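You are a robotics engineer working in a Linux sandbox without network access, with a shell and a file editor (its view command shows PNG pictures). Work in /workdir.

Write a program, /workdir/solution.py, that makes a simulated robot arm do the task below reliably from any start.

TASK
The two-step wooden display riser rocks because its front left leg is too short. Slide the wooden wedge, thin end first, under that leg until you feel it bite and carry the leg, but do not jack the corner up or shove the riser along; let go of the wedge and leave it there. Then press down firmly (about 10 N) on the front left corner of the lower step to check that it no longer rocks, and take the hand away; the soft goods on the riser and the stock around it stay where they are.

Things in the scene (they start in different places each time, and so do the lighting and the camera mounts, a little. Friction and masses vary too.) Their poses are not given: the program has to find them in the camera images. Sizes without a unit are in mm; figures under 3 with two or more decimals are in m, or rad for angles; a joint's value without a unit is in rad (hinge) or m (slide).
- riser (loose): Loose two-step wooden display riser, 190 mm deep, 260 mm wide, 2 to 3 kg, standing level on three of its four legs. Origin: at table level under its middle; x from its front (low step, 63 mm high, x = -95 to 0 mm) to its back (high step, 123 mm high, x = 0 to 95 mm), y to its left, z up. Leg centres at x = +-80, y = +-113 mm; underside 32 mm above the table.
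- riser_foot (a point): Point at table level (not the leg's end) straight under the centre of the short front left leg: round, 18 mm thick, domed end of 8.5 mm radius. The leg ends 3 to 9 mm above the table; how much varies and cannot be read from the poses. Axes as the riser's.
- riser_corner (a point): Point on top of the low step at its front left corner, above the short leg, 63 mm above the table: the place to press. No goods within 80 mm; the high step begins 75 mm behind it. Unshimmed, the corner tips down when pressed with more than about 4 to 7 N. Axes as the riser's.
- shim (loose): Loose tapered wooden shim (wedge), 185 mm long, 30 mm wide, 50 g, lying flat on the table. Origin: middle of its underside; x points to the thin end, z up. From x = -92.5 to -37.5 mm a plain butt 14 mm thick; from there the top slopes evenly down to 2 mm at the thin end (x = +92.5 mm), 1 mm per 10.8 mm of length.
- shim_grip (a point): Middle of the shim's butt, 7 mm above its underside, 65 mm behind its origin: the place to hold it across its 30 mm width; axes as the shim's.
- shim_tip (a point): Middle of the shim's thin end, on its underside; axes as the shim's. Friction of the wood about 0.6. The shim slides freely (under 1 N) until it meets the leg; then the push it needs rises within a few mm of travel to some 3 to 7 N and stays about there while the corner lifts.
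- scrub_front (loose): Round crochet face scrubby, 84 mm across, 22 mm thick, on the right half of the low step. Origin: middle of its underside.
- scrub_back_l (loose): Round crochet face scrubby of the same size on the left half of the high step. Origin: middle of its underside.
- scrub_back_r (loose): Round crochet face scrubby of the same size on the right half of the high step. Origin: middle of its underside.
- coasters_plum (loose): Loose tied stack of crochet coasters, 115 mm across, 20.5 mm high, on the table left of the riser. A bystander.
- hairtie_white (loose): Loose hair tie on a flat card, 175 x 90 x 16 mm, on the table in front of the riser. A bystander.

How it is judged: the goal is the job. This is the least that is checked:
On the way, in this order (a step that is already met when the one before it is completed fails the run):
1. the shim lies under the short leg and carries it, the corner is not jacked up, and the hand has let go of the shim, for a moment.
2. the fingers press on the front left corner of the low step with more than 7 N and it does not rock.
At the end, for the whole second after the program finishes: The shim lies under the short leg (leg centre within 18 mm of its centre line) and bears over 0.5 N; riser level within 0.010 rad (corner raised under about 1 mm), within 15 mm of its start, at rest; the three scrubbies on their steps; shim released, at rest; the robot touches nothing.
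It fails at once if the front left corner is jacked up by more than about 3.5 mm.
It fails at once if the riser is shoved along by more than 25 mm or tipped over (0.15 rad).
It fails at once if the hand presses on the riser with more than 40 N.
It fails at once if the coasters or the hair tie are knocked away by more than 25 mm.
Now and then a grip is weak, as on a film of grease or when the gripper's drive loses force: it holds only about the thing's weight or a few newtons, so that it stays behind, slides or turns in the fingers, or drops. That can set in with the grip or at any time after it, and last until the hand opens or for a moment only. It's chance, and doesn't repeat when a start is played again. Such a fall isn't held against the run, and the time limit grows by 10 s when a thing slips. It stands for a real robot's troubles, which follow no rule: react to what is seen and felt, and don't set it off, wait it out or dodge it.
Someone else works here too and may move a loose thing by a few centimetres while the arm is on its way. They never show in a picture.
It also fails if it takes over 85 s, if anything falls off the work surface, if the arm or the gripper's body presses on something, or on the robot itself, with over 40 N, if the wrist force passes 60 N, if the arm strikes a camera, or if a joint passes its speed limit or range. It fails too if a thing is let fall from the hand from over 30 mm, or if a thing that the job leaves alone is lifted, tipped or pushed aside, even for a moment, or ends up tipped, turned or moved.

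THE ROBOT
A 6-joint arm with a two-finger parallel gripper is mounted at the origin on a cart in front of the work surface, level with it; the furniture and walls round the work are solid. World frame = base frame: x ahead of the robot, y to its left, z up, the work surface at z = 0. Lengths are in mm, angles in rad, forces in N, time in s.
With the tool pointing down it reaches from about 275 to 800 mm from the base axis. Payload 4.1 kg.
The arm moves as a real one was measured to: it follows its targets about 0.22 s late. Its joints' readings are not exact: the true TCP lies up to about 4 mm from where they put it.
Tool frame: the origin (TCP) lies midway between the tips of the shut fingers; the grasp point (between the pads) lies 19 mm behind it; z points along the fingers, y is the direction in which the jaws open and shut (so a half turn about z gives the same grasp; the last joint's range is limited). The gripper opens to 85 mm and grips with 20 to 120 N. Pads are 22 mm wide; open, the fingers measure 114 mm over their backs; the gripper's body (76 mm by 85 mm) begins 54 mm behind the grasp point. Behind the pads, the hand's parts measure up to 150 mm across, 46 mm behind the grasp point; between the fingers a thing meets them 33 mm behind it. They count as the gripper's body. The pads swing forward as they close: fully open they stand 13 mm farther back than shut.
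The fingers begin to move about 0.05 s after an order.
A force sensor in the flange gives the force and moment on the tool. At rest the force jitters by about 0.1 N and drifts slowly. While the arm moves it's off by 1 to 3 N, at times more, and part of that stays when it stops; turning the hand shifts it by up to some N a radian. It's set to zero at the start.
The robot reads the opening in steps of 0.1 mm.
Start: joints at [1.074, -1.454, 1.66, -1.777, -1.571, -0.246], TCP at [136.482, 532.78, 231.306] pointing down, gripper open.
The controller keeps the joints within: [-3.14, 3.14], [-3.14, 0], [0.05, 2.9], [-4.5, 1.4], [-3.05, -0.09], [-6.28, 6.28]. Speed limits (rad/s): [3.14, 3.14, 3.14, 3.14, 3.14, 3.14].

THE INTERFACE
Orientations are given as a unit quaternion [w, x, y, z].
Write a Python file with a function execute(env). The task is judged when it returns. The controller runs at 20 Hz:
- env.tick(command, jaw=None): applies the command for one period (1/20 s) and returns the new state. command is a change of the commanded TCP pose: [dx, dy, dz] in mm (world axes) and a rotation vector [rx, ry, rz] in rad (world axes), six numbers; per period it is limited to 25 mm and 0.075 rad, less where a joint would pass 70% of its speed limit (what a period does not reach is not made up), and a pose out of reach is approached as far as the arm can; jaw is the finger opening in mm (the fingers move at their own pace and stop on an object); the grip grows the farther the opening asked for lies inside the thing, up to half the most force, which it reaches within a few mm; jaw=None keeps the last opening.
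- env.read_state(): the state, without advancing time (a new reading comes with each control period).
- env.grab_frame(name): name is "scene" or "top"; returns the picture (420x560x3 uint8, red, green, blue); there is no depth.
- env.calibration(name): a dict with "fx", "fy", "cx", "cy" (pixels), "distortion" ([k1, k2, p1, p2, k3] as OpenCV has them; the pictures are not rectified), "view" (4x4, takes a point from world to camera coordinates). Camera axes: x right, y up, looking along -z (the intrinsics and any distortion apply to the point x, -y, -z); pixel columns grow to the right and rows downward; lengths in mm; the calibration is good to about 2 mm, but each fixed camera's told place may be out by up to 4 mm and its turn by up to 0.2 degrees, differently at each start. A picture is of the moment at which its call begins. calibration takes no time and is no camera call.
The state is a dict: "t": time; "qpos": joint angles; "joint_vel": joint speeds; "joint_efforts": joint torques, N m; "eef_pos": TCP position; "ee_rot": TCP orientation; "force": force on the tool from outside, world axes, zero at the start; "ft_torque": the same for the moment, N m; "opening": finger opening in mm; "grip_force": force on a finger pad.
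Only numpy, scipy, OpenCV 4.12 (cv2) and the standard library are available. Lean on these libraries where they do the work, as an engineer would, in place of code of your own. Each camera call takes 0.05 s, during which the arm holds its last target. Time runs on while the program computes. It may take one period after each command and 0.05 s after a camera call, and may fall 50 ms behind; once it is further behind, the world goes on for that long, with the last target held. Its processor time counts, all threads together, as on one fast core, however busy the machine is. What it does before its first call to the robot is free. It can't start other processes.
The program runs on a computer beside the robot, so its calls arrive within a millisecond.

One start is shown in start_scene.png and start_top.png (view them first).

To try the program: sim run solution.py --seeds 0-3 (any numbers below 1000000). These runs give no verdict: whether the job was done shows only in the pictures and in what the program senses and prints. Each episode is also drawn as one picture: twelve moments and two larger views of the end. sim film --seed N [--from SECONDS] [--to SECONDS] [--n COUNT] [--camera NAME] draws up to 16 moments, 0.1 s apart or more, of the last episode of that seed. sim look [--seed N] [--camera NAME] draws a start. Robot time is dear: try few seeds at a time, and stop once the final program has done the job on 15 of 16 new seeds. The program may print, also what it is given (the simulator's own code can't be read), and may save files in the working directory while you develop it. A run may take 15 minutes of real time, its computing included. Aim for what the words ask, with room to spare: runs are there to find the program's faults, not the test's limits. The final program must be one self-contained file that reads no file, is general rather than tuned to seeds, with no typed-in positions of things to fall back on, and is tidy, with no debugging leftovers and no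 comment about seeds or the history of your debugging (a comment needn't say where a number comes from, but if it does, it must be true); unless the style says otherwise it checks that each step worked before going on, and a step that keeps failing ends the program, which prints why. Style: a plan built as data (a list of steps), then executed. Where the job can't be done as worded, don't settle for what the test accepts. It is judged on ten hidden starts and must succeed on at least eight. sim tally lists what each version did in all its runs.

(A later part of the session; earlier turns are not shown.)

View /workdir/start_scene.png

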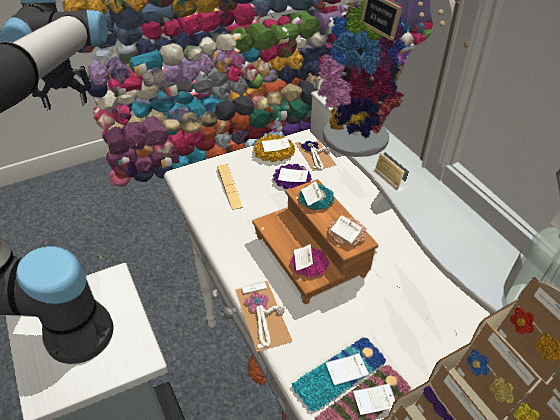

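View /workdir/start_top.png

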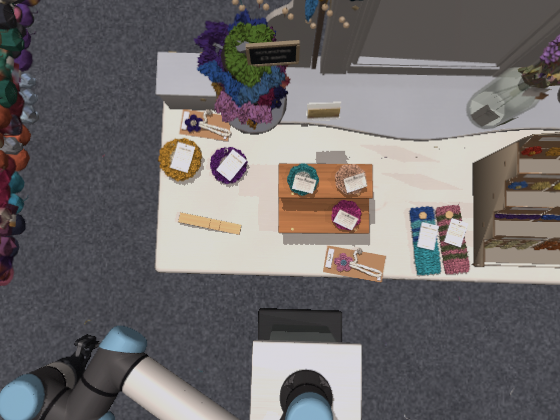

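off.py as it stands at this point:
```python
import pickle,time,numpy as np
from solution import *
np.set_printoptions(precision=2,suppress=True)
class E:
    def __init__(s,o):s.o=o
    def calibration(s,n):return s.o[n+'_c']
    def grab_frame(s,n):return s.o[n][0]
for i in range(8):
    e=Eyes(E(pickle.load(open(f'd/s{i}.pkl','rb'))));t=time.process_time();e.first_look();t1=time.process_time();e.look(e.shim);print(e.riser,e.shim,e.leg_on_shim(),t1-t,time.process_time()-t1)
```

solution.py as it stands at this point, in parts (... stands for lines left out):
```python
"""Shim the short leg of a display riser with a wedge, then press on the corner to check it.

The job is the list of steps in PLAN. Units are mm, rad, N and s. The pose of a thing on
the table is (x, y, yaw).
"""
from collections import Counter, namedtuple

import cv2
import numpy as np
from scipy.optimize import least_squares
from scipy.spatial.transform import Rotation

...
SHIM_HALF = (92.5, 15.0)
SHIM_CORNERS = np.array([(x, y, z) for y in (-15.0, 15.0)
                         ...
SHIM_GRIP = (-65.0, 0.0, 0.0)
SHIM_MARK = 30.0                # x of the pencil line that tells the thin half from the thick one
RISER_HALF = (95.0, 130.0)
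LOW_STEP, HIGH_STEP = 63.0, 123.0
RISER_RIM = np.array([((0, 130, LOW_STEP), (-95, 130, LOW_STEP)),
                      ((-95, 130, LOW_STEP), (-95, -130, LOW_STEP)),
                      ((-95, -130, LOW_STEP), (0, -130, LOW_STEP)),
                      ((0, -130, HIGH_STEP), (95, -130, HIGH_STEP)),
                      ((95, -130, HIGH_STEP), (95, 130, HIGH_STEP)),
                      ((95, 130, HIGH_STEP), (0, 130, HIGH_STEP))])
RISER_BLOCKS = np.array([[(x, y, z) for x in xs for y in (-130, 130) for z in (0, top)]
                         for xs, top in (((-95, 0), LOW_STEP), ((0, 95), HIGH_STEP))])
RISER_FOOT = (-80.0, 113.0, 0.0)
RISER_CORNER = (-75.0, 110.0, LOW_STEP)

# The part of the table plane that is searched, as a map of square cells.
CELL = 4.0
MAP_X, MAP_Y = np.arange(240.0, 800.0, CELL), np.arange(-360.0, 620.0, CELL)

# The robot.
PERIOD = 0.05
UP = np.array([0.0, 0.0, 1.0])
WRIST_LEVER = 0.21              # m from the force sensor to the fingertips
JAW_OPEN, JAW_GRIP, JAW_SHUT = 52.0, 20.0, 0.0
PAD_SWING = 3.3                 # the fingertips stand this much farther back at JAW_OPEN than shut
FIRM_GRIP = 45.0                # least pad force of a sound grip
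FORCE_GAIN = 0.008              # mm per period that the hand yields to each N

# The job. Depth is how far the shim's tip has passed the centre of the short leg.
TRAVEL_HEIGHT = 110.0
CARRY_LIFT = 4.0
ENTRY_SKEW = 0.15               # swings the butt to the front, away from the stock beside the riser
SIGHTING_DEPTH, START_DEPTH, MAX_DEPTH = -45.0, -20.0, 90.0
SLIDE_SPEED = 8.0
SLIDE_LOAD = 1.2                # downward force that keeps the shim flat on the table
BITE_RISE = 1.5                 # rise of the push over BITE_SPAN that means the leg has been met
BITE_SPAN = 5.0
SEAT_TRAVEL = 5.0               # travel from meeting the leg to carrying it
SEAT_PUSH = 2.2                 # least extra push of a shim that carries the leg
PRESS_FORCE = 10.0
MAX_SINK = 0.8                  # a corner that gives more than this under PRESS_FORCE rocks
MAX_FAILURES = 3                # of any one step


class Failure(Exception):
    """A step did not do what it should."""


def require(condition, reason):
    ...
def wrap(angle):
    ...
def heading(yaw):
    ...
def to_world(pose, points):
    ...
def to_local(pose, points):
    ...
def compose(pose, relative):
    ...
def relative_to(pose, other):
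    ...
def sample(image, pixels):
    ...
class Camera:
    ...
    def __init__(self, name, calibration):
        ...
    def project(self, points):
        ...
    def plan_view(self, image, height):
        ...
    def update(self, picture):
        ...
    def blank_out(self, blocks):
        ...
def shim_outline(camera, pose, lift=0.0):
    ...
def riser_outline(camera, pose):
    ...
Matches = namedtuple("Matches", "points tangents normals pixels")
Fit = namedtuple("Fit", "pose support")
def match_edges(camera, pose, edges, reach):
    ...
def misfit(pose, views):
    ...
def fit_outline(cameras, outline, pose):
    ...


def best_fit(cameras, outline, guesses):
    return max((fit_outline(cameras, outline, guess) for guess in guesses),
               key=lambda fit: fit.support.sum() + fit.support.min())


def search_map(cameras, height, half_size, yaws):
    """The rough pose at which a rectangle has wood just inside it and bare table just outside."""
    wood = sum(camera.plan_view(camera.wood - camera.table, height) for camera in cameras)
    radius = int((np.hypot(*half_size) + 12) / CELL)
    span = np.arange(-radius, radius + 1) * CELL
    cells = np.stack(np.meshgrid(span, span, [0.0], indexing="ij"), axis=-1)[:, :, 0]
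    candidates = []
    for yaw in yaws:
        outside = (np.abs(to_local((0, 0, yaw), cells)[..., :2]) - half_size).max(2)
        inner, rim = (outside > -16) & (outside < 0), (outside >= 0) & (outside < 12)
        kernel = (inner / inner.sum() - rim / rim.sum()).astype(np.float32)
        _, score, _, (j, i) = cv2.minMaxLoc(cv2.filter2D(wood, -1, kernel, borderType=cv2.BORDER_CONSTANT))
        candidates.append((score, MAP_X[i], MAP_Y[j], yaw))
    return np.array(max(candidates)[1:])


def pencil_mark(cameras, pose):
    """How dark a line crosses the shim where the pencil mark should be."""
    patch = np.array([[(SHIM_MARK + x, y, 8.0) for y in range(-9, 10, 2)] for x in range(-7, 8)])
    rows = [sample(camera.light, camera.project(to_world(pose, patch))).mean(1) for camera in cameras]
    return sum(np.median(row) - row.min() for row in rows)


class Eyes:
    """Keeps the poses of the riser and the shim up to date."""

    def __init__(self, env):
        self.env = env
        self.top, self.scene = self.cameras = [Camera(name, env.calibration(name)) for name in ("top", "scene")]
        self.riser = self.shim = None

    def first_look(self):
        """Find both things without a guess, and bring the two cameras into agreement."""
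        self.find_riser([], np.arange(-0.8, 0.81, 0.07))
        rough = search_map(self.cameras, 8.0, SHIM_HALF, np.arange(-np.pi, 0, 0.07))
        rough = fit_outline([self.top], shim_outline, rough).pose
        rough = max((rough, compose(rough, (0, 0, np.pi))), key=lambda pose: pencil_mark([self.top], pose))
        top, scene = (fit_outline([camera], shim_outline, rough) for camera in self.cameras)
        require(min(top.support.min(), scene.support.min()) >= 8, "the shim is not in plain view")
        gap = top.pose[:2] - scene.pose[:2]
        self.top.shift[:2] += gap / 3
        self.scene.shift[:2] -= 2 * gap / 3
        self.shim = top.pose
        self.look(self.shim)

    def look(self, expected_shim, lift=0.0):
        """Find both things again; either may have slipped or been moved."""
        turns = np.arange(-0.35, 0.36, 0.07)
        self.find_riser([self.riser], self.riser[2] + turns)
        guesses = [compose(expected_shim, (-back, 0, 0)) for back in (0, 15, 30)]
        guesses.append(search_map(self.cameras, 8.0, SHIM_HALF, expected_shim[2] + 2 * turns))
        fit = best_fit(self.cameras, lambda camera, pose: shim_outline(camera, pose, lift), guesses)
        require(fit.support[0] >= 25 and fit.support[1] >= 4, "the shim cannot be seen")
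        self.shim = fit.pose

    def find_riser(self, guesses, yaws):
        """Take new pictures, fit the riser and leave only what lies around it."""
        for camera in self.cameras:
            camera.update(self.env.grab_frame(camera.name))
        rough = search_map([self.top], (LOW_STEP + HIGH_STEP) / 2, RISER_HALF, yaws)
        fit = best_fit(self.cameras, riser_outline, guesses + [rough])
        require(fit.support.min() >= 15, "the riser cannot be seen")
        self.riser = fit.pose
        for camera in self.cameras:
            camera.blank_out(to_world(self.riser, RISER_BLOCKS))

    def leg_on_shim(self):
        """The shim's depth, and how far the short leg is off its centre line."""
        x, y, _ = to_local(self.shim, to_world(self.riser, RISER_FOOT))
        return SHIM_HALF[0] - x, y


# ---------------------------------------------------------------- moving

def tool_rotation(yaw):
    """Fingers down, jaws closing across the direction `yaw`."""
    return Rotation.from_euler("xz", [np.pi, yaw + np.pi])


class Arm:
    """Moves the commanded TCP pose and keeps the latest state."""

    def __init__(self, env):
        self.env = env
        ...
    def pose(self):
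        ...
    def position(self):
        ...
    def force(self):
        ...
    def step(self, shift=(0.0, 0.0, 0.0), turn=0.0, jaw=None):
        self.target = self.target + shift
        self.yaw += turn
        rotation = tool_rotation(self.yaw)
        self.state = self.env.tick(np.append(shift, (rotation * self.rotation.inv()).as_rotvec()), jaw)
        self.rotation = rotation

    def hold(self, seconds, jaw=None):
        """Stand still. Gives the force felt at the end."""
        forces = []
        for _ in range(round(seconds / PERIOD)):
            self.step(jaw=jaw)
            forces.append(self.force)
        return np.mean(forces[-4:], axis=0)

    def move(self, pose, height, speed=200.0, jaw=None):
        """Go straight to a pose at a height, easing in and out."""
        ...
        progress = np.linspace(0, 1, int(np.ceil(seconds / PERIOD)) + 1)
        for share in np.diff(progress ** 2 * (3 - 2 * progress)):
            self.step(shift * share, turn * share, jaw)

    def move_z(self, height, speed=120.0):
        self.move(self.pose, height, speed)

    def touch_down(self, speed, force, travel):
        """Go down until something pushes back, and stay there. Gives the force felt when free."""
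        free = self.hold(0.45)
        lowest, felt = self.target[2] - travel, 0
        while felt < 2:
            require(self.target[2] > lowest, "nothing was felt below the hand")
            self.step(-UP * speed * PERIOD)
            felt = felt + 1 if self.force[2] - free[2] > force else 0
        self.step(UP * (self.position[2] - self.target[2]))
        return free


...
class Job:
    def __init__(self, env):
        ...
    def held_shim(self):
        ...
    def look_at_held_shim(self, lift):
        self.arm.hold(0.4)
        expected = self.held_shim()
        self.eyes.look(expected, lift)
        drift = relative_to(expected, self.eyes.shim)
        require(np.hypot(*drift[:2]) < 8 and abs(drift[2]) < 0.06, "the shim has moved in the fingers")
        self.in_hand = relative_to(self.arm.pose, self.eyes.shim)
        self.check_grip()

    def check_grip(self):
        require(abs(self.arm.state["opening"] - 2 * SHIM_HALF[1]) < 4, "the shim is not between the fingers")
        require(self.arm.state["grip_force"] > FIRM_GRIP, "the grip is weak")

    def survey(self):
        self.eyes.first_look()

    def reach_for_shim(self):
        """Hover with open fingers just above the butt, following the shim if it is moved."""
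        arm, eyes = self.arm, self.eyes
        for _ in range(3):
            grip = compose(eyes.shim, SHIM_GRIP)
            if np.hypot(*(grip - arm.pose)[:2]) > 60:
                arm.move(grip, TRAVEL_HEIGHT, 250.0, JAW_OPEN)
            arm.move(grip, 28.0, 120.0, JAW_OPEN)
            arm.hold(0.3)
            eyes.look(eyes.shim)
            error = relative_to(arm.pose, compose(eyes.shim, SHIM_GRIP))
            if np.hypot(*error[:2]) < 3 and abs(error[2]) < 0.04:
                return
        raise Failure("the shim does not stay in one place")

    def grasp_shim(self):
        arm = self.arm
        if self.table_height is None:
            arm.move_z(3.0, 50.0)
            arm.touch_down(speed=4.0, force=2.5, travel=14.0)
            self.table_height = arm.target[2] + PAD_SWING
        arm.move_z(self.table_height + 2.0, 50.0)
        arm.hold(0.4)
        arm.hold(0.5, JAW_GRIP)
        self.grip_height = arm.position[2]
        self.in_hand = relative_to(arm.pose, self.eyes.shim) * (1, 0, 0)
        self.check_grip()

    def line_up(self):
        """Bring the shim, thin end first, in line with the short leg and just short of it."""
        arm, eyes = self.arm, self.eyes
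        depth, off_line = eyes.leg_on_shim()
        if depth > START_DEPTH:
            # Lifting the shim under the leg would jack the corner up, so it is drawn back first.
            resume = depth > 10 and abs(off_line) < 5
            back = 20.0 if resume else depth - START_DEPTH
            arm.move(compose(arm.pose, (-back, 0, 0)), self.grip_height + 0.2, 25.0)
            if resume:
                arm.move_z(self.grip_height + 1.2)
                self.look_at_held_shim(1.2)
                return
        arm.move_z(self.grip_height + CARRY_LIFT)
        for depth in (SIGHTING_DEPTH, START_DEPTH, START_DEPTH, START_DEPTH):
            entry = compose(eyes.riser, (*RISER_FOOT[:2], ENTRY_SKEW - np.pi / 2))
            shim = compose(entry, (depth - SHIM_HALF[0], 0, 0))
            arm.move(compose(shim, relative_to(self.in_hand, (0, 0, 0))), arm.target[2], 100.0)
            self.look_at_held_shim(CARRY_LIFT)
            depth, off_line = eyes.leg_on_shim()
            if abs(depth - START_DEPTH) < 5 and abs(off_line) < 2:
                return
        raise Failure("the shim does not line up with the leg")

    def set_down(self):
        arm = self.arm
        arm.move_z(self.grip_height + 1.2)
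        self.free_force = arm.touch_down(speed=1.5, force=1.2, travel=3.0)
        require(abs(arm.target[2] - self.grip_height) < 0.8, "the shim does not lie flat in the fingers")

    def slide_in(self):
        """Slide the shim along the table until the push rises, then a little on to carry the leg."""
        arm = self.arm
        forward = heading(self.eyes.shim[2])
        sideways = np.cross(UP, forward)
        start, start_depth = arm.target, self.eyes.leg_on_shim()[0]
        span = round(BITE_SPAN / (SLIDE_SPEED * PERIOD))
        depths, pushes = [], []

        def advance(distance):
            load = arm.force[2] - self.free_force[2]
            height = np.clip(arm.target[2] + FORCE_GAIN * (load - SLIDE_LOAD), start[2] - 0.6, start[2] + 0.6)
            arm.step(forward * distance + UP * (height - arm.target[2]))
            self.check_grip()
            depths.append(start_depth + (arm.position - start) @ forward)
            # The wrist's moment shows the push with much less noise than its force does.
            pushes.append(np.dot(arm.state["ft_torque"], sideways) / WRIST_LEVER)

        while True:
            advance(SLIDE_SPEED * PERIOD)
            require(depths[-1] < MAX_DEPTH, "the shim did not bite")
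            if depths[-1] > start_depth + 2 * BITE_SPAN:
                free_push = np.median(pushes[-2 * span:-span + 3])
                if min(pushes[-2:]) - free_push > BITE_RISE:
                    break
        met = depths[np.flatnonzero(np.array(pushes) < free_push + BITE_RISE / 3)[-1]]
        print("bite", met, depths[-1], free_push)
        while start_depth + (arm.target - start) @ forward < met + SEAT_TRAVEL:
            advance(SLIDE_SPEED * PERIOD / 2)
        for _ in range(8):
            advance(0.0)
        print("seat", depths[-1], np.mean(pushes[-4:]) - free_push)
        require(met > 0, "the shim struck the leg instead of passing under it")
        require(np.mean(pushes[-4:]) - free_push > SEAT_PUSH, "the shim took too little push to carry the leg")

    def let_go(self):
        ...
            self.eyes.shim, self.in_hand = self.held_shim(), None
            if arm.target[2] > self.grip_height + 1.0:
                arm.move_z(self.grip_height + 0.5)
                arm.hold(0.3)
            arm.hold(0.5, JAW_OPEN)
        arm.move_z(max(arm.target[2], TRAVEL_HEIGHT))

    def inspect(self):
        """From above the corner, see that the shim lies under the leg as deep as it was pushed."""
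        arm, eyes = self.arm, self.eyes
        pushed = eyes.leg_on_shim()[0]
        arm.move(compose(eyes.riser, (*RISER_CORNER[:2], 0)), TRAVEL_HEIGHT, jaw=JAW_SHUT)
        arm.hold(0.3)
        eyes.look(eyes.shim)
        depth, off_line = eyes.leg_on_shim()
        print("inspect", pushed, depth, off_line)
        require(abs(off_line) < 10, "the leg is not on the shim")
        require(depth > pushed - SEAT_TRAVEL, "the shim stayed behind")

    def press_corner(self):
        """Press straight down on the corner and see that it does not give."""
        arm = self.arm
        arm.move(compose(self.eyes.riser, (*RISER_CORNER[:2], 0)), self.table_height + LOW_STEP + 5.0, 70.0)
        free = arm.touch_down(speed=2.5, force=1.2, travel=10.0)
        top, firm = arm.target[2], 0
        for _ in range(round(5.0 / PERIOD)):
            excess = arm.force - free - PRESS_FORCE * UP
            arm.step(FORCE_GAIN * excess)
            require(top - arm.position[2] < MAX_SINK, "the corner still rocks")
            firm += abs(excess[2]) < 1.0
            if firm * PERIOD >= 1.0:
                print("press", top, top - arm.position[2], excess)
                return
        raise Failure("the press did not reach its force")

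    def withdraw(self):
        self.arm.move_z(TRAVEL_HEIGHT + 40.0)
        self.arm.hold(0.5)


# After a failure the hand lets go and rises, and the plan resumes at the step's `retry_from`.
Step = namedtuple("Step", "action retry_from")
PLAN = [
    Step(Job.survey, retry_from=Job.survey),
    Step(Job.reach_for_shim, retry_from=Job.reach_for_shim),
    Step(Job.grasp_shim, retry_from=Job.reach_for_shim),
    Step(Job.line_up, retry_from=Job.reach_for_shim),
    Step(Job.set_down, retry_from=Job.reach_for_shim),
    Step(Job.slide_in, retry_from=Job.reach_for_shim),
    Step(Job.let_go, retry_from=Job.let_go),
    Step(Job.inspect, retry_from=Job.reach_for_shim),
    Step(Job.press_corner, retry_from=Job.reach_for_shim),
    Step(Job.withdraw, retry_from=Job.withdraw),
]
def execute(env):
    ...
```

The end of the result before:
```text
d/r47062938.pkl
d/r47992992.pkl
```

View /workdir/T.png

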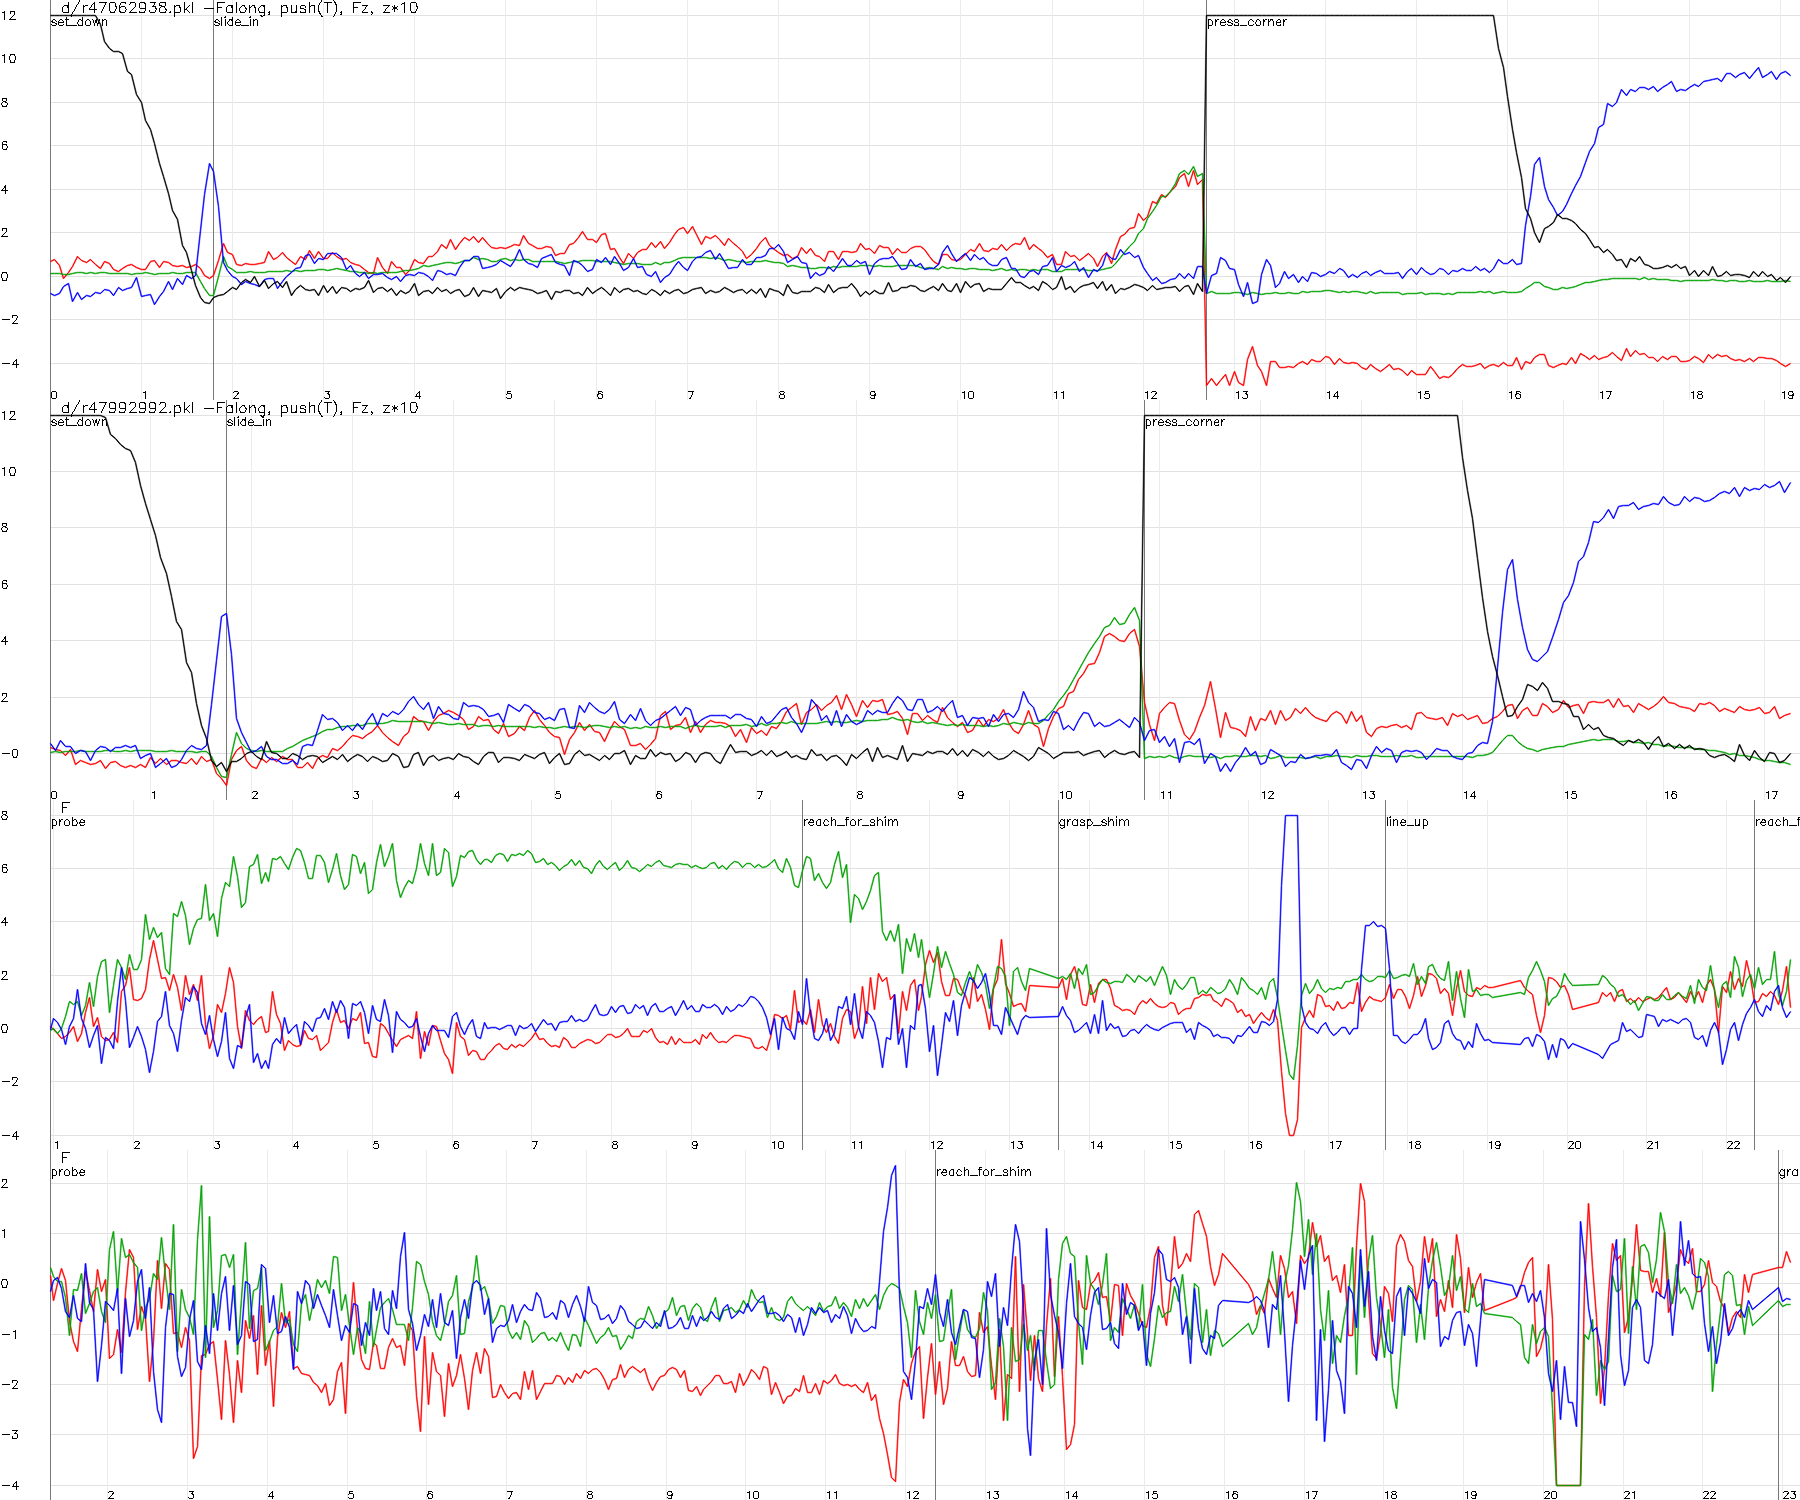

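```bash
cd /workdir; cat > p5.py <<'E'
import pickle,sys;from solution import *
np.set_printoptions(precision=2,suppress=True,linewidth=200)
L,IM,d,cal=pickle.load(open(sys.argv[1],'rb'))
for l in L:
    if 15<l['t']<23 and round(l['t']*20)%4==0: print(round(l['t'],2),l['eef_pos'],l['force'],l['ee_rot'],l['opening'])
class E:
    k=0
    def calibration(s,n):return cal[n]
    def grab_frame(s,n): s.k+=1; return IM[s.k-1][2]
e=Eyes(E());e.first_look();print(e.shim);o=[]
for k in range(3):
    e.look(e.shim);print(e.shim);r=[]
    for j,(c,sl) in enumerate(zip(e.cameras,(np.s_[150:290,140:320],np.s_[120:260,170:350]))):
        im=cv2.resize(IM[e.env.k-2+j][2][sl][...,::-1],None,fx=3,fy=3,interpolation=0)
        p=c.project(to_world(e.shim,shim_outline(c,e.shim)[:,0]))-(sl[1].start,sl[0].start)
        cv2.polylines(im,[(p*3+1).astype(np.int32)],True,(0,255,0));r.append(im)
        r.append(cv2.resize((np.dstack([c.table,c.wood*0,c.wood])[sl]*255).astype(np.uint8),None,fx=3,fy=3,interpolation=0))
    o.append(np.hstack(r))
cv2.imwrite('T.png',np.vstack(o))
E
python3 p5.py d/r47493097.pkl
```

View /workdir/T.png

```text
15.03 [505.52 360.84 110.19] [-0.86 -1.41 -1.62] [-0.    0.85  0.53  0.  ] 51.98
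15.18 [505.87 365.18 108.42] [ 0.74 -0.44  0.68] [0.   0.86 0.52 0.  ] 51.98
15.22 [505.94 365.82 106.1 ] [-0.42 -0.67  0.59] [0.   0.86 0.51 0.  ] 51.98
15.38 [506.12 366.74  91.87] [ 0.94 -0.05  0.12] [0.   0.86 0.51 0.  ] 51.98
15.43 [506.17 366.85  85.11] [ 0.31 -0.34 -0.07] [0.   0.86 0.51 0.  ] 51.98
15.57 [506.2  367.    62.15] [ 0.45 -1.11 -1.57] [0.   0.86 0.51 0.  ] 51.98
15.62 [506.18 367.    54.71] [ 1.39  0.   -0.1 ] [ 0.    0.86  0.51 -0.  ] 51.98
15.78 [505.95 366.89  37.59] [ 0.95 -0.52 -1.41] [-0.    0.86  0.51 -0.  ] 51.98
15.82 [505.89 366.88  34.31] [ 0.34 -1.43 -1.02] [-0.    0.86  0.51 -0.  ] 51.98
15.97 [505.84 366.87  29.67] [ 0.6  -1.25 -0.32] [ 0.    0.86  0.51 -0.  ] 51.98
16.41 [505.82 366.49  28.1 ] [-0.61 -0.86 -0.25] [0.   0.86 0.51 0.  ] 51.98
16.61 [503.99 356.51  29.78] [-0.1   0.65 -0.4 ] [ 0.    0.86  0.51 -0.  ] 51.98
16.81 [498.93 326.9   35.01] [-0.26  0.36 -2.34] [-0.    0.85  0.52 -0.  ] 51.98
17.01 [490.81 279.08  43.5 ] [ 0.41  0.54 -0.11] [-0.    0.85  0.53 -0.  ] 51.98
17.21 [480.22 218.08  54.17] [ 0.97 -0.51 -0.9 ] [-0.    0.84  0.55 -0.  ] 51.98
17.41 [468.1  149.76  66.  ] [ 0.18 -1.02 -1.73] [-0.    0.83  0.56 -0.  ] 51.98
17.61 [455.29  79.95  77.88] [-1.03  0.73 -0.19] [0.   0.82 0.58 0.  ] 51.98
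17.81 [442.91  14.34  89.01] [-0.29  0.46  0.24] [0.   0.81 0.59 0.  ] 51.98
18.01 [432.01 -41.57  98.51] [-0.06 -1.46 -0.92] [0.  0.8 0.6 0. ] 51.98
18.21 [423.79 -82.28 105.5 ] [ 0.98 -1.43 -0.06] [0.   0.79 0.61 0.  ] 51.98
18.41 [ 419.47 -102.61  108.48] [-0.35 -1.16 -0.34] [0.   0.79 0.62 0.  ] 51.98
18.61 [ 418.53 -107.63   97.51] [0.9  0.47 0.08] [0.   0.79 0.62 0.  ] 51.98
18.81 [ 418.53 -108.62   69.8 ] [ 0.07 -0.08 -1.12] [0.   0.79 0.62 0.  ] 51.98
19.01 [ 418.28 -108.66   42.04] [-0.56 -0.49 -1.23] [-0.    0.79  0.62 -0.  ] 51.98
19.21 [ 418.02 -108.51   30.7 ] [ 0.22 -0.4  -0.72] [-0.    0.79  0.62 -0.  ] 51.98
19.62 [ 418.   -108.51   28.06] [-0.31 -0.66 -0.03] [-0.    0.79  0.62 -0.  ] 51.98
19.82 [ 418.48 -105.29   28.51] [ 0.43 -1.58 -0.38] [-0.    0.79  0.62 -0.  ] 51.98
20.02 [421.64 -86.05  31.7 ] [-0.95 -0.87 -0.67] [-0.    0.79  0.61 -0.  ] 51.98
20.22 [427.32 -47.72  37.82] [-11.65  -8.57  -2.7 ] [-0.   0.8  0.6 -0. ] 51.98
20.42 [436.26   6.87  46.73] [-9.05 -7.52 -2.83] [-0.    0.81  0.59 -0.  ] 51.98
20.62 [447.64  72.5   58.01] [ 0.34 -0.72 -0.95] [0.   0.82 0.58 0.  ] 51.98
20.82 [458.68 142.96  69.81] [-0.24 -1.53 -1.06] [0.   0.83 0.56 0.  ] 51.98
21.02 [469.33 213.35  81.58] [-0.98  0.9  -2.03] [0.   0.84 0.55 0.  ] 51.98
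21.22 [478.75 278.22  92.34] [ 0.27  0.74 -0.46] [0.   0.84 0.54 0.  ] 51.98
21.42 [486.16 331.87 101.11] [ 0.11  0.48 -0.14] [0.   0.85 0.52 0.  ] 51.98
21.62 [490.92 368.55 106.93] [-0.33 -0.4  -1.03] [0.   0.86 0.52 0.  ] 51.98
21.82 [492.81 384.12 107.73] [ 0.41 -0.23  0.87] [0.   0.86 0.51 0.  ] 51.98
22.02 [493.36 387.5   91.8 ] [-0.01  0.43 -0.79] [0.   0.86 0.51 0.  ] 51.98
22.22 [493.48 388.09  62.14] [-0.36 -0.54 -1.17] [0.   0.86 0.51 0.  ] 51.98
22.42 [493.22 388.01  37.58] [-0.55 -0.44 -0.61] [ 0.    0.86  0.51 -0.  ] 51.98
22.62 [493.13 388.    29.67] [ 0.19 -0.83 -0.51] [ 0.    0.86  0.51 -0.  ] 51.98
22.99 [493.16 388.    28.01] [ 0.32 -0.45 -0.35] [0.   0.86 0.51 0.  ] 51.98
[474.9  309.75  -2.07]
[ 402.52 -171.62   -1.81]
[462.09 330.93  -2.07]
[461.84 330.77  -2.07]
```

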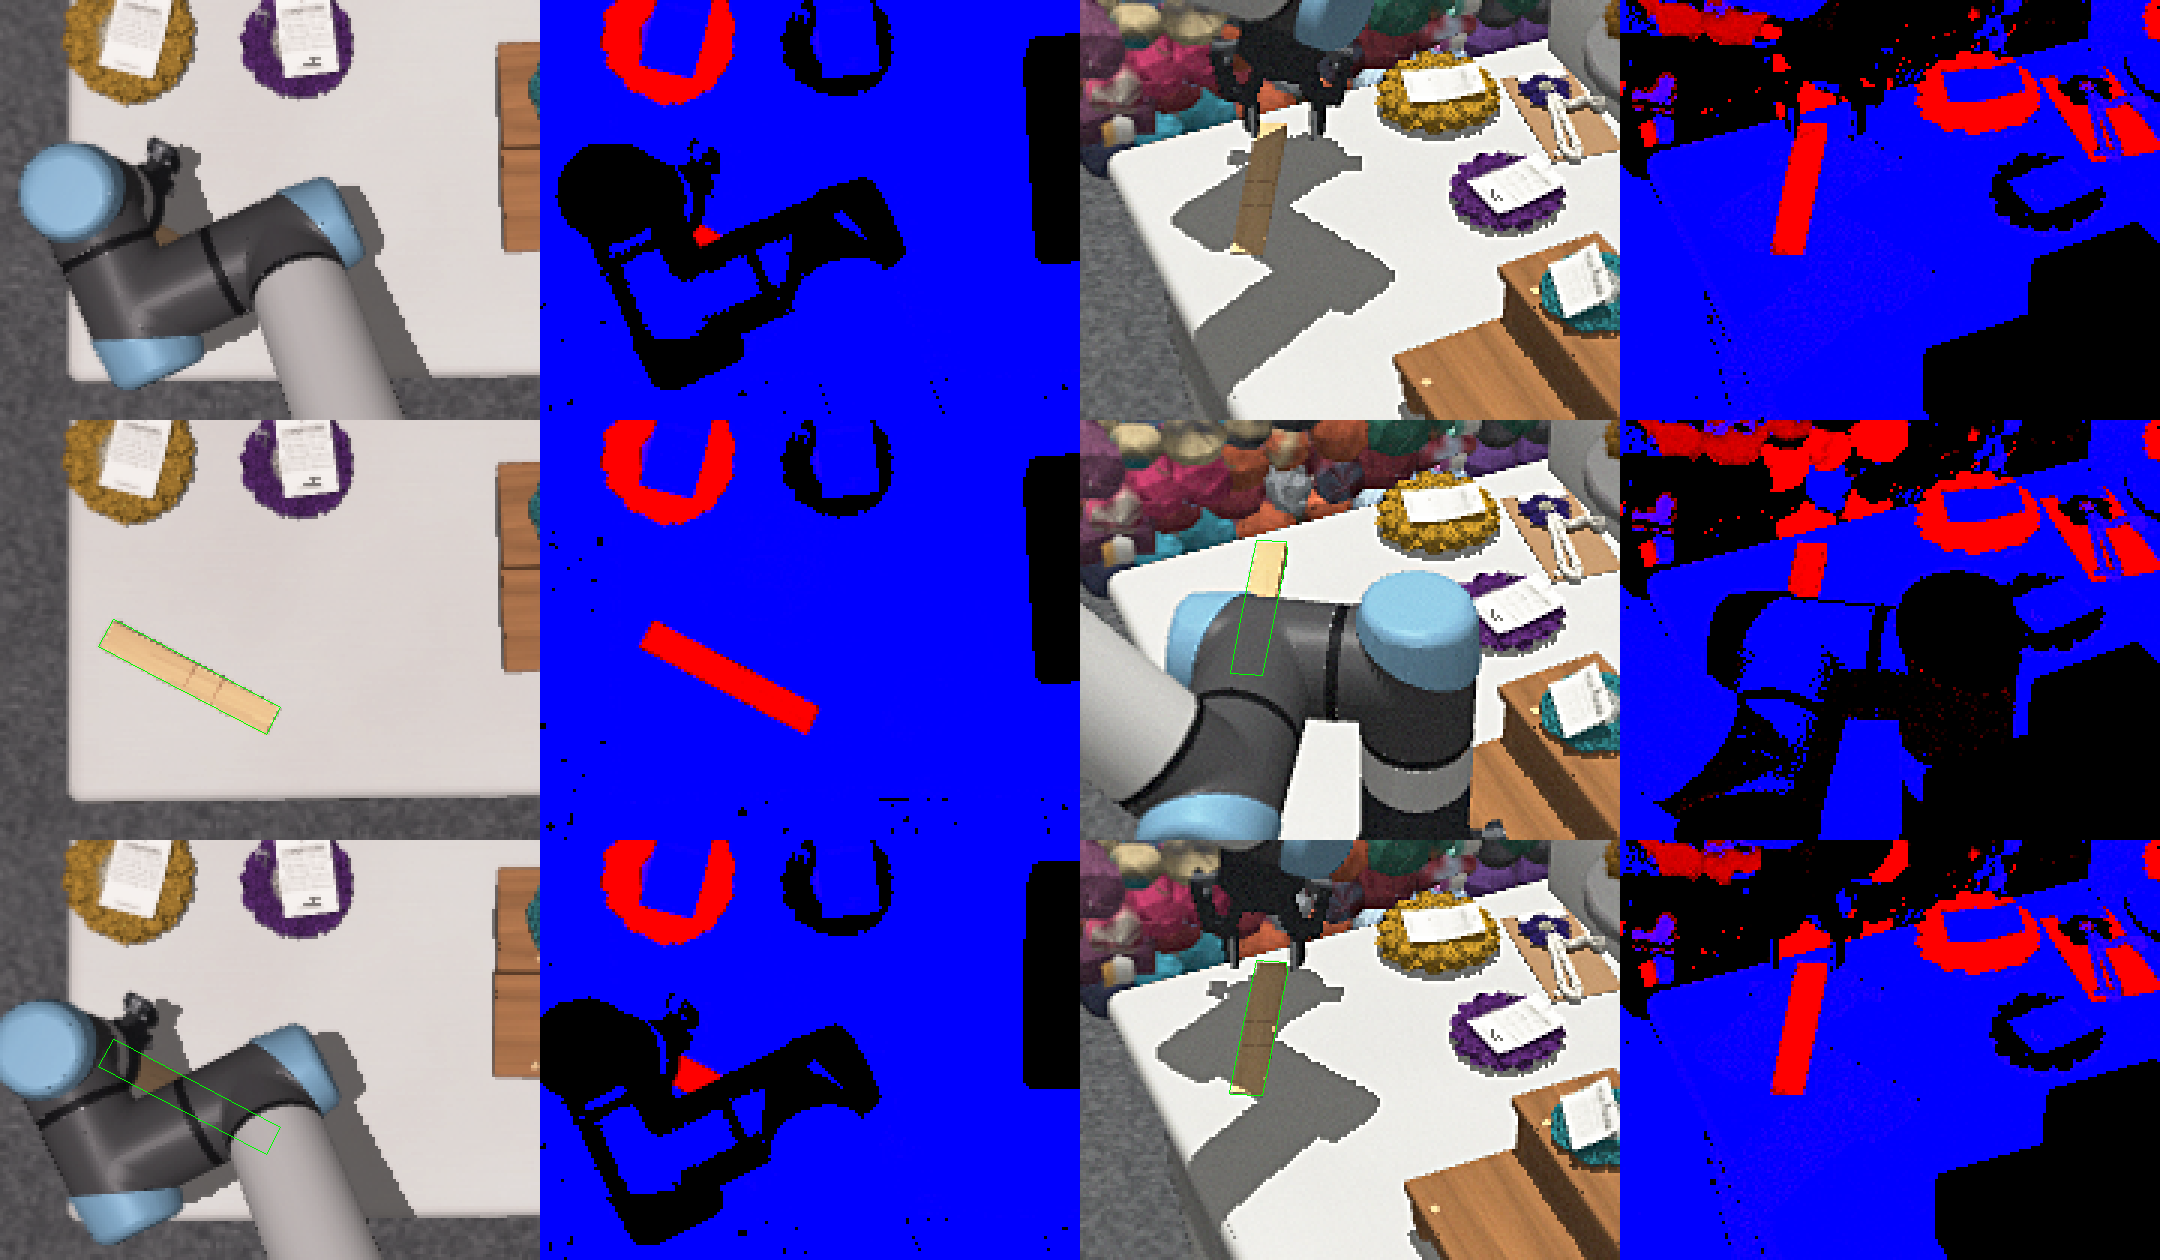

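```bash
cd /workdir; python3 - <<'E'
s=open('solution.py').read()
def rep(a,b):
    global s
    assert s.count(a)==1,a
    s=s.replace(a,b)
def between(a,b,new):
    global s
    i=s.index(a); j=s.index(b,i) if b else len(s)
    s=s[:i]+new+s[j:]
rep("CELL = 4.0\n","CELL = 4.0\nSEARCH_RADIUS = 70.0            # round the place where a thing was last known to be\n")
rep("FORCE_GAIN = 0.008              # mm per period that the hand yields to each N\n","")
rep("TRAVEL_HEIGHT = 110.0","TRAVEL_HEIGHT, HOVER_HEIGHT = 130.0, 28.0")
rep("ENTRY_SKEW = 0.15 ","ENTRY_SKEW = 0.28 ")
rep("SEAT_TRAVEL = 5.0 ","SEAT_TRAVEL = 6.5 ")
rep("SEAT_PUSH = 2.2                 # least extra push of a shim that carries the leg\n",
    "SEAT_PUSH = 2.0                 # least extra push of a shim that carries the leg\nMAX_PUSH = 14.0\nMAX_SHORTFALL = 4.5             # of the shim behind the hand that pushed it\n")
rep("MAX_FAILURES = 3 ","SLIDE_GAIN, PRESS_GAIN = 0.003, 0.011   # mm per period that the hand yields to each N\nMAX_FAILURES = 3 ")
between("def search_map","def pencil_mark",'''def search_map(cameras, height, half_size, yaws, near=None):
    """The rough pose at which a rectangle has wood just inside it and bare table just outside."""
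    wood = sum(camera.plan_view(camera.wood - camera.table, height) for camera in cameras)
    allowed = None
    if near is not None:
        allowed = (np.hypot(MAP_X[:, None] - near[0], MAP_Y - near[1]) < SEARCH_RADIUS).astype(np.uint8)
    radius = int((np.hypot(*half_size) + 12) / CELL)
    span = np.arange(-radius, radius + 1) * CELL
    cells = np.stack(np.meshgrid(span, span, [0.0], indexing="ij"), axis=-1)[:, :, 0]
    candidates = []
    for yaw in yaws:
        outside = (np.abs(to_local((0, 0, yaw), cells)[..., :2]) - half_size).max(2)
        inner, rim = (outside > -16) & (outside < 0), (outside >= 0) & (outside < 12)
        kernel = (inner / inner.sum() - rim / rim.sum()).astype(np.float32)
        scores = cv2.filter2D(wood, -1, kernel, borderType=cv2.BORDER_CONSTANT)
        _, score, _, (j, i) = cv2.minMaxLoc(scores, allowed)
        candidates.append((score, MAP_X[i], MAP_Y[j], yaw))
    return np.array(max(candidates)[1:])


''')
between("    def first_look","    def leg_on_shim",'''    def first_look(self):
        """Find both things without a guess, and bring the two cameras into agreement."""
        self.find_riser()
        rough = search_map(self.cameras, 8.0, SHIM_HALF, np.arange(-np.pi, 0, 0.07))
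        rough = fit_outline([self.top], shim_outline, rough).pose
        rough = max((rough, compose(rough, (0, 0, np.pi))), key=lambda pose: pencil_mark(self.top, pose))
        top, scene = (fit_outline([camera], shim_outline, rough) for camera in self.cameras)
        require(np.all(top.support >= (60, 12)) and np.all(scene.support >= (40, 6)), "the shim is not in plain view")
        gap = top.pose[:2] - scene.pose[:2]
        self.top.shift[:2] += gap / 3
        self.scene.shift[:2] -= 2 * gap / 3
        self.shim = top.pose - np.append(gap / 3, 0)

    def find_riser(self):
        """Take new pictures, fit the riser and leave in them only what lies around it."""
        for camera in self.cameras:
            camera.update(self.env.grab_frame(camera.name))
        known = [] if self.riser is None else [self.riser]
        yaws = self.riser[2] + np.arange(-0.28, 0.29, 0.07) if known else np.arange(-0.8, 0.81, 0.07)
        rough = search_map([self.top], (LOW_STEP + HIGH_STEP) / 2, RISER_HALF, yaws, self.riser)
        fit = best_fit(self.cameras, riser_outline, known + [rough])
        require(fit.support.min() >= 20, "the riser cannot be seen")
        self.riser = fit.pose
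        for camera in self.cameras:
            camera.blank_out(to_world(self.riser, RISER_BLOCKS))

    def find_shim(self, guesses, lift=0.0):
        """Fit the shim. If neither end shows, its place along its length stays as last known."""
        fit = best_fit(self.cameras, lambda camera, pose: shim_outline(camera, pose, lift), guesses)
        require(fit.support[0] >= 30, "the shim cannot be seen")
        end_seen = fit.support[1] >= 8
        self.shim = fit.pose if end_seen else compose(fit.pose, (relative_to(fit.pose, self.shim)[0], 0, 0))
        return end_seen

    def look_at_held(self, expected, lift):
        self.shim = expected
        self.find_riser()
        self.find_shim([expected], lift)

    def look_at_loose(self, slip=0.0):
        """Find both things again. They may have been moved, and the shim may lie up to `slip` short."""
        self.find_riser()
        guesses = [compose(self.shim, (-back, 0, 0)) for back in np.arange(0, slip + 1, 15)]
        yaws = self.shim[2] + np.arange(-0.56, 0.57, 0.07)
        guesses += [search_map([camera], 8.0, SHIM_HALF, yaws, self.shim) for camera in self.cameras]
        return self.find_shim(guesses)

''')
between("def pencil_mark","class Eyes",'''def pencil_mark(camera, pose):
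    """How dark a line crosses the shim where the pencil mark should be."""
    patch = np.array([[(SHIM_MARK + x, y, 8.0) for y in range(-9, 10, 2)] for x in range(-7, 8)])
    profile = sample(camera.light, camera.project(to_world(pose, patch))).mean(1)
    return np.median(profile) - profile.min()


''')
between("    def hold(","    def move(",'''    def hold(self, seconds, jaw=None):
        for _ in range(round(seconds / PERIOD)):
            self.step(jaw=jaw)

''')
between("    def touch_down","# ------",'''    def touch_down(self, speed, travel):
        """Go down until the force jumps, and stay there. Gives the force read just before."""
        forces = []
        for _ in range(10):
            self.step()
            forces.append(self.force)
        for _ in range(round(travel / speed / PERIOD)):
            self.step(-UP * speed * PERIOD)
            forces.append(self.force)
            free = np.median(forces[-11:-4], axis=0)
            if forces[-2][2] - free[2] > TOUCH_FORCE / 2 and forces[-1][2] - free[2] > TOUCH_FORCE:
                self.step(UP * (self.position[2] - self.target[2]))
                return free
        raise Failure("nothing was felt below the hand")


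''')
rep("FIRM_GRIP = 45.0 ","TOUCH_FORCE = 2.5\nFIRM_GRIP = 45.0 ")
rep("self.eyes.look(expected, lift)","self.eyes.look_at_held(expected, lift)")
between("    def reach_for_shim","    def line_up",'''    def reach_for_shim(self):
        """Hover with open fingers just above the butt, following the shim if it is moved."""
        arm, eyes = self.arm, self.eyes
        arm.move(compose(eyes.shim, SHIM_GRIP), TRAVEL_HEIGHT, 250.0, JAW_OPEN)
        for _ in range(3):
            arm.move(compose(eyes.shim, SHIM_GRIP), HOVER_HEIGHT, 130.0)
            arm.hold(0.3)
            eyes.look_at_loose()
            error = relative_to(arm.pose, compose(eyes.shim, SHIM_GRIP))
            if abs(error[0]) < 5 and abs(error[1]) < 3 and abs(error[2]) < 0.04:
                return
        raise Failure("the shim does not stay in one place")

    def grasp_shim(self):
        """Feel for the table with the fingers astride the butt, then close them just above it."""
        arm = self.arm
        arm.move_z(15.0, 40.0)
        arm.touch_down(speed=7.0, travel=26.0)
        self.table_height = arm.target[2] + PAD_SWING
        require(self.table_height < 6.0, "the fingers came down on something")
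        arm.move_z(self.table_height + 2.2)
        arm.hold(0.3)
        arm.hold(0.5, JAW_GRIP)
        self.grip_height = arm.position[2]
        self.in_hand = relative_to(arm.pose, self.eyes.shim) * (1, 0, 0)
        self.check_grip()

''')
between("        if depth > START_DEPTH:","        arm.move_z(self.grip_height + CARRY_LIFT)",'''        if depth > START_DEPTH + 5 and abs(off_line) < 30:
            # Lifting the shim under the leg would jack the corner up, so it is drawn back first.
            in_line = depth > 5 and abs(off_line) < 5
            back = 25.0 if in_line else depth - START_DEPTH
            arm.move(compose(arm.pose, (-back, 0, 0)), self.grip_height, 25.0)
            if in_line:
                eyes.shim = self.held_shim()
                return
''')
rep("arm.touch_down(speed=1.5, force=1.2, travel=3.0)","arm.touch_down(speed=1.5, travel=3.0)")
rep("FORCE_GAIN * (load","SLIDE_GAIN * (load")
rep('''WRIST_LEVER)

''','''WRIST_LEVER)
            require(pushes[-1] - pushes[0] < MAX_PUSH, "the shim is jammed")

''')
rep('''        require(met > 0, "the shim struck the leg instead of passing under it")
''','')
rep('''        print("bite"''','''        require(met > 1, "the shim struck the leg instead of passing under it")
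        print("bite"''')
rep('''        print("seat", depths[-1], np.mean(pushes[-4:]) - free_push)
        require(np.mean(pushes[-4:]) - free_push > SEAT_PUSH,''','''        print("seat", depths[-1], np.median(pushes[-10:]) - free_push)
        require(np.median(pushes[-10:]) - free_push > SEAT_PUSH,''')
between("    def inspect","    def press_corner",'''    def look_from_corner(self):
        """With the hand above the riser's corner the cameras have the shim's butt in view."""
        self.arm.move(compose(self.eyes.riser, (*RISER_CORNER[:2], 0)), TRAVEL_HEIGHT, jaw=JAW_SHUT)
        self.arm.hold(0.3)
        require(self.eyes.look_at_loose(slip=MAX_DEPTH), "the end of the shim cannot be seen")

    def inspect(self):
        """See that the shim lies under the leg, as deep as it was pushed."""
        pushed = self.eyes.leg_on_shim()[0]
        self.look_from_corner()
        depth, off_line = self.eyes.leg_on_shim()
        print("inspect", pushed, depth, off_line)
        require(abs(off_line) < 10, "the leg is not on the shim")
        require(pushed - depth < MAX_SHORTFALL, "the shim stayed behind")

''')
rep("arm.touch_down(speed=2.5, force=1.2, travel=10.0)","arm.touch_down(speed=2.5, travel=10.0)")
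rep("FORCE_GAIN * excess","PRESS_GAIN * excess")
rep("TRAVEL_HEIGHT + 40.0","TRAVEL_HEIGHT")
between("# After a failure",None,'''Step = namedtuple("Step", "name action")
PLAN = [
    Step("find the riser and the shim", Job.survey),
    Step("reach for the shim", Job.reach_for_shim),
    Step("grasp the shim", Job.grasp_shim),
    Step("line the shim up with the leg", Job.line_up),
    Step("set the shim down", Job.set_down),
    Step("slide the shim in", Job.slide_in),
    Step("let go", Job.let_go),
    Step("inspect the shim", Job.inspect),
    Step("press on the corner", Job.press_corner),
    Step("take the hand away", Job.withdraw),
]
# After a failure the hand lets go, and the shim is taken afresh from wherever it is seen to lie.
RETRY_PLAN = [Step("look again", Job.look_from_corner)] + PLAN[1:]


def execute(env):
    job = Job(env)
    failures = Counter()
    steps = deque(PLAN)
    while steps:
        step = steps.popleft()
        try:
            step.action(job)
        except Failure as reason:
            print(f"{job.arm.state['t']:.1f} s: '{step.name}' failed: {reason}.")
            job.let_go()
            failures[step.name] += 1
            if failures[step.name] >= MAX_FAILURES:
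                print(f"Giving up: '{step.name}' keeps failing.")
                return
            steps = deque(PLAN if job.eyes.shim is None else RETRY_PLAN)
    print("The shim carries the leg and the corner does not rock.")
''')
rep("Counter, namedtuple","Counter, deque, namedtuple")
open('solution.py','w').write(s)
s=open('harness.txt').read()
rep("""    m={s.action:w(s.action) for s in PLAN}
    PLAN[:]=[Step(m[s.action],m[s.retry_from]) for s in PLAN]
""","""    for P in (PLAN,RETRY_PLAN): P[:]=[Step(s.name,w(s.action)) for s in P]
""")
rep("arm.touch_down(1.5,1.0,12)","globals().update(TOUCH_FORCE=1.8);arm.touch_down(1.5,12);globals().update(TOUCH_FORCE=2.5)")
open('harness.txt','w').write(s)
E
sed -i 's/e.look(e.shim)/e.look_at_loose()/' off.py p5.py; python3 off.py; python3 p5.py d/r47493097.pkl | tail -4
```

```text
[586.67 -92.6   -0.2 ] [470.6  293.84  -2.04] (np.float64(-111.65950979671172), np.float64(171.70889343575936)) 0.985435898 0.646990916
[578.24  -2.93   0.18] [457.4  289.76  -1.32] (np.float64(-102.59174598841136), np.float64(-27.07418619864826)) 0.771146871 0.7276009630000004
[569.64 -89.07  -0.16] [479.97 299.3   -1.73] (np.float64(-163.49212912709447), np.float64(70.08709438381042)) 0.890259103 0.5070049770000002
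[ 560.32 -102.2     0.04] [474.89 309.74  -2.07] (np.float64(-172.21098431888942), np.float64(145.02843903710325)) 0.6708566630000004 0.47407494399999983
[593.52 -61.7   -0.17] [491.27 285.48  -1.37] (np.float64(-133.84169112122947), np.float64(-3.360596957896787)) 0.9146697839999991 0.6548601300000012
[591.47 -24.32  -0.09] [464.64 311.98  -1.52] (np.float64(-127.060686127302), np.float64(45.26905615754951)) 0.9589474399999993 0.5676644329999991
[582.32 -85.38  -0.05] [445.59 321.82  -1.44] (np.float64(-203.59797883866844), np.float64(24.168054201009436)) 0.8879125289999994 0.5773083359999998
[585.22 -12.68  -0.11] [486.14 309.56  -1.86] (np.float64(-91.54688004785484), np.float64(87.32916846472078)) 0.7590442300000007 0.6261579990000001
[474.89 309.75  -2.07]
[474.9  309.74  -2.07]
[461.89 330.65  -2.07]
[462.09 330.92  -2.07]
```

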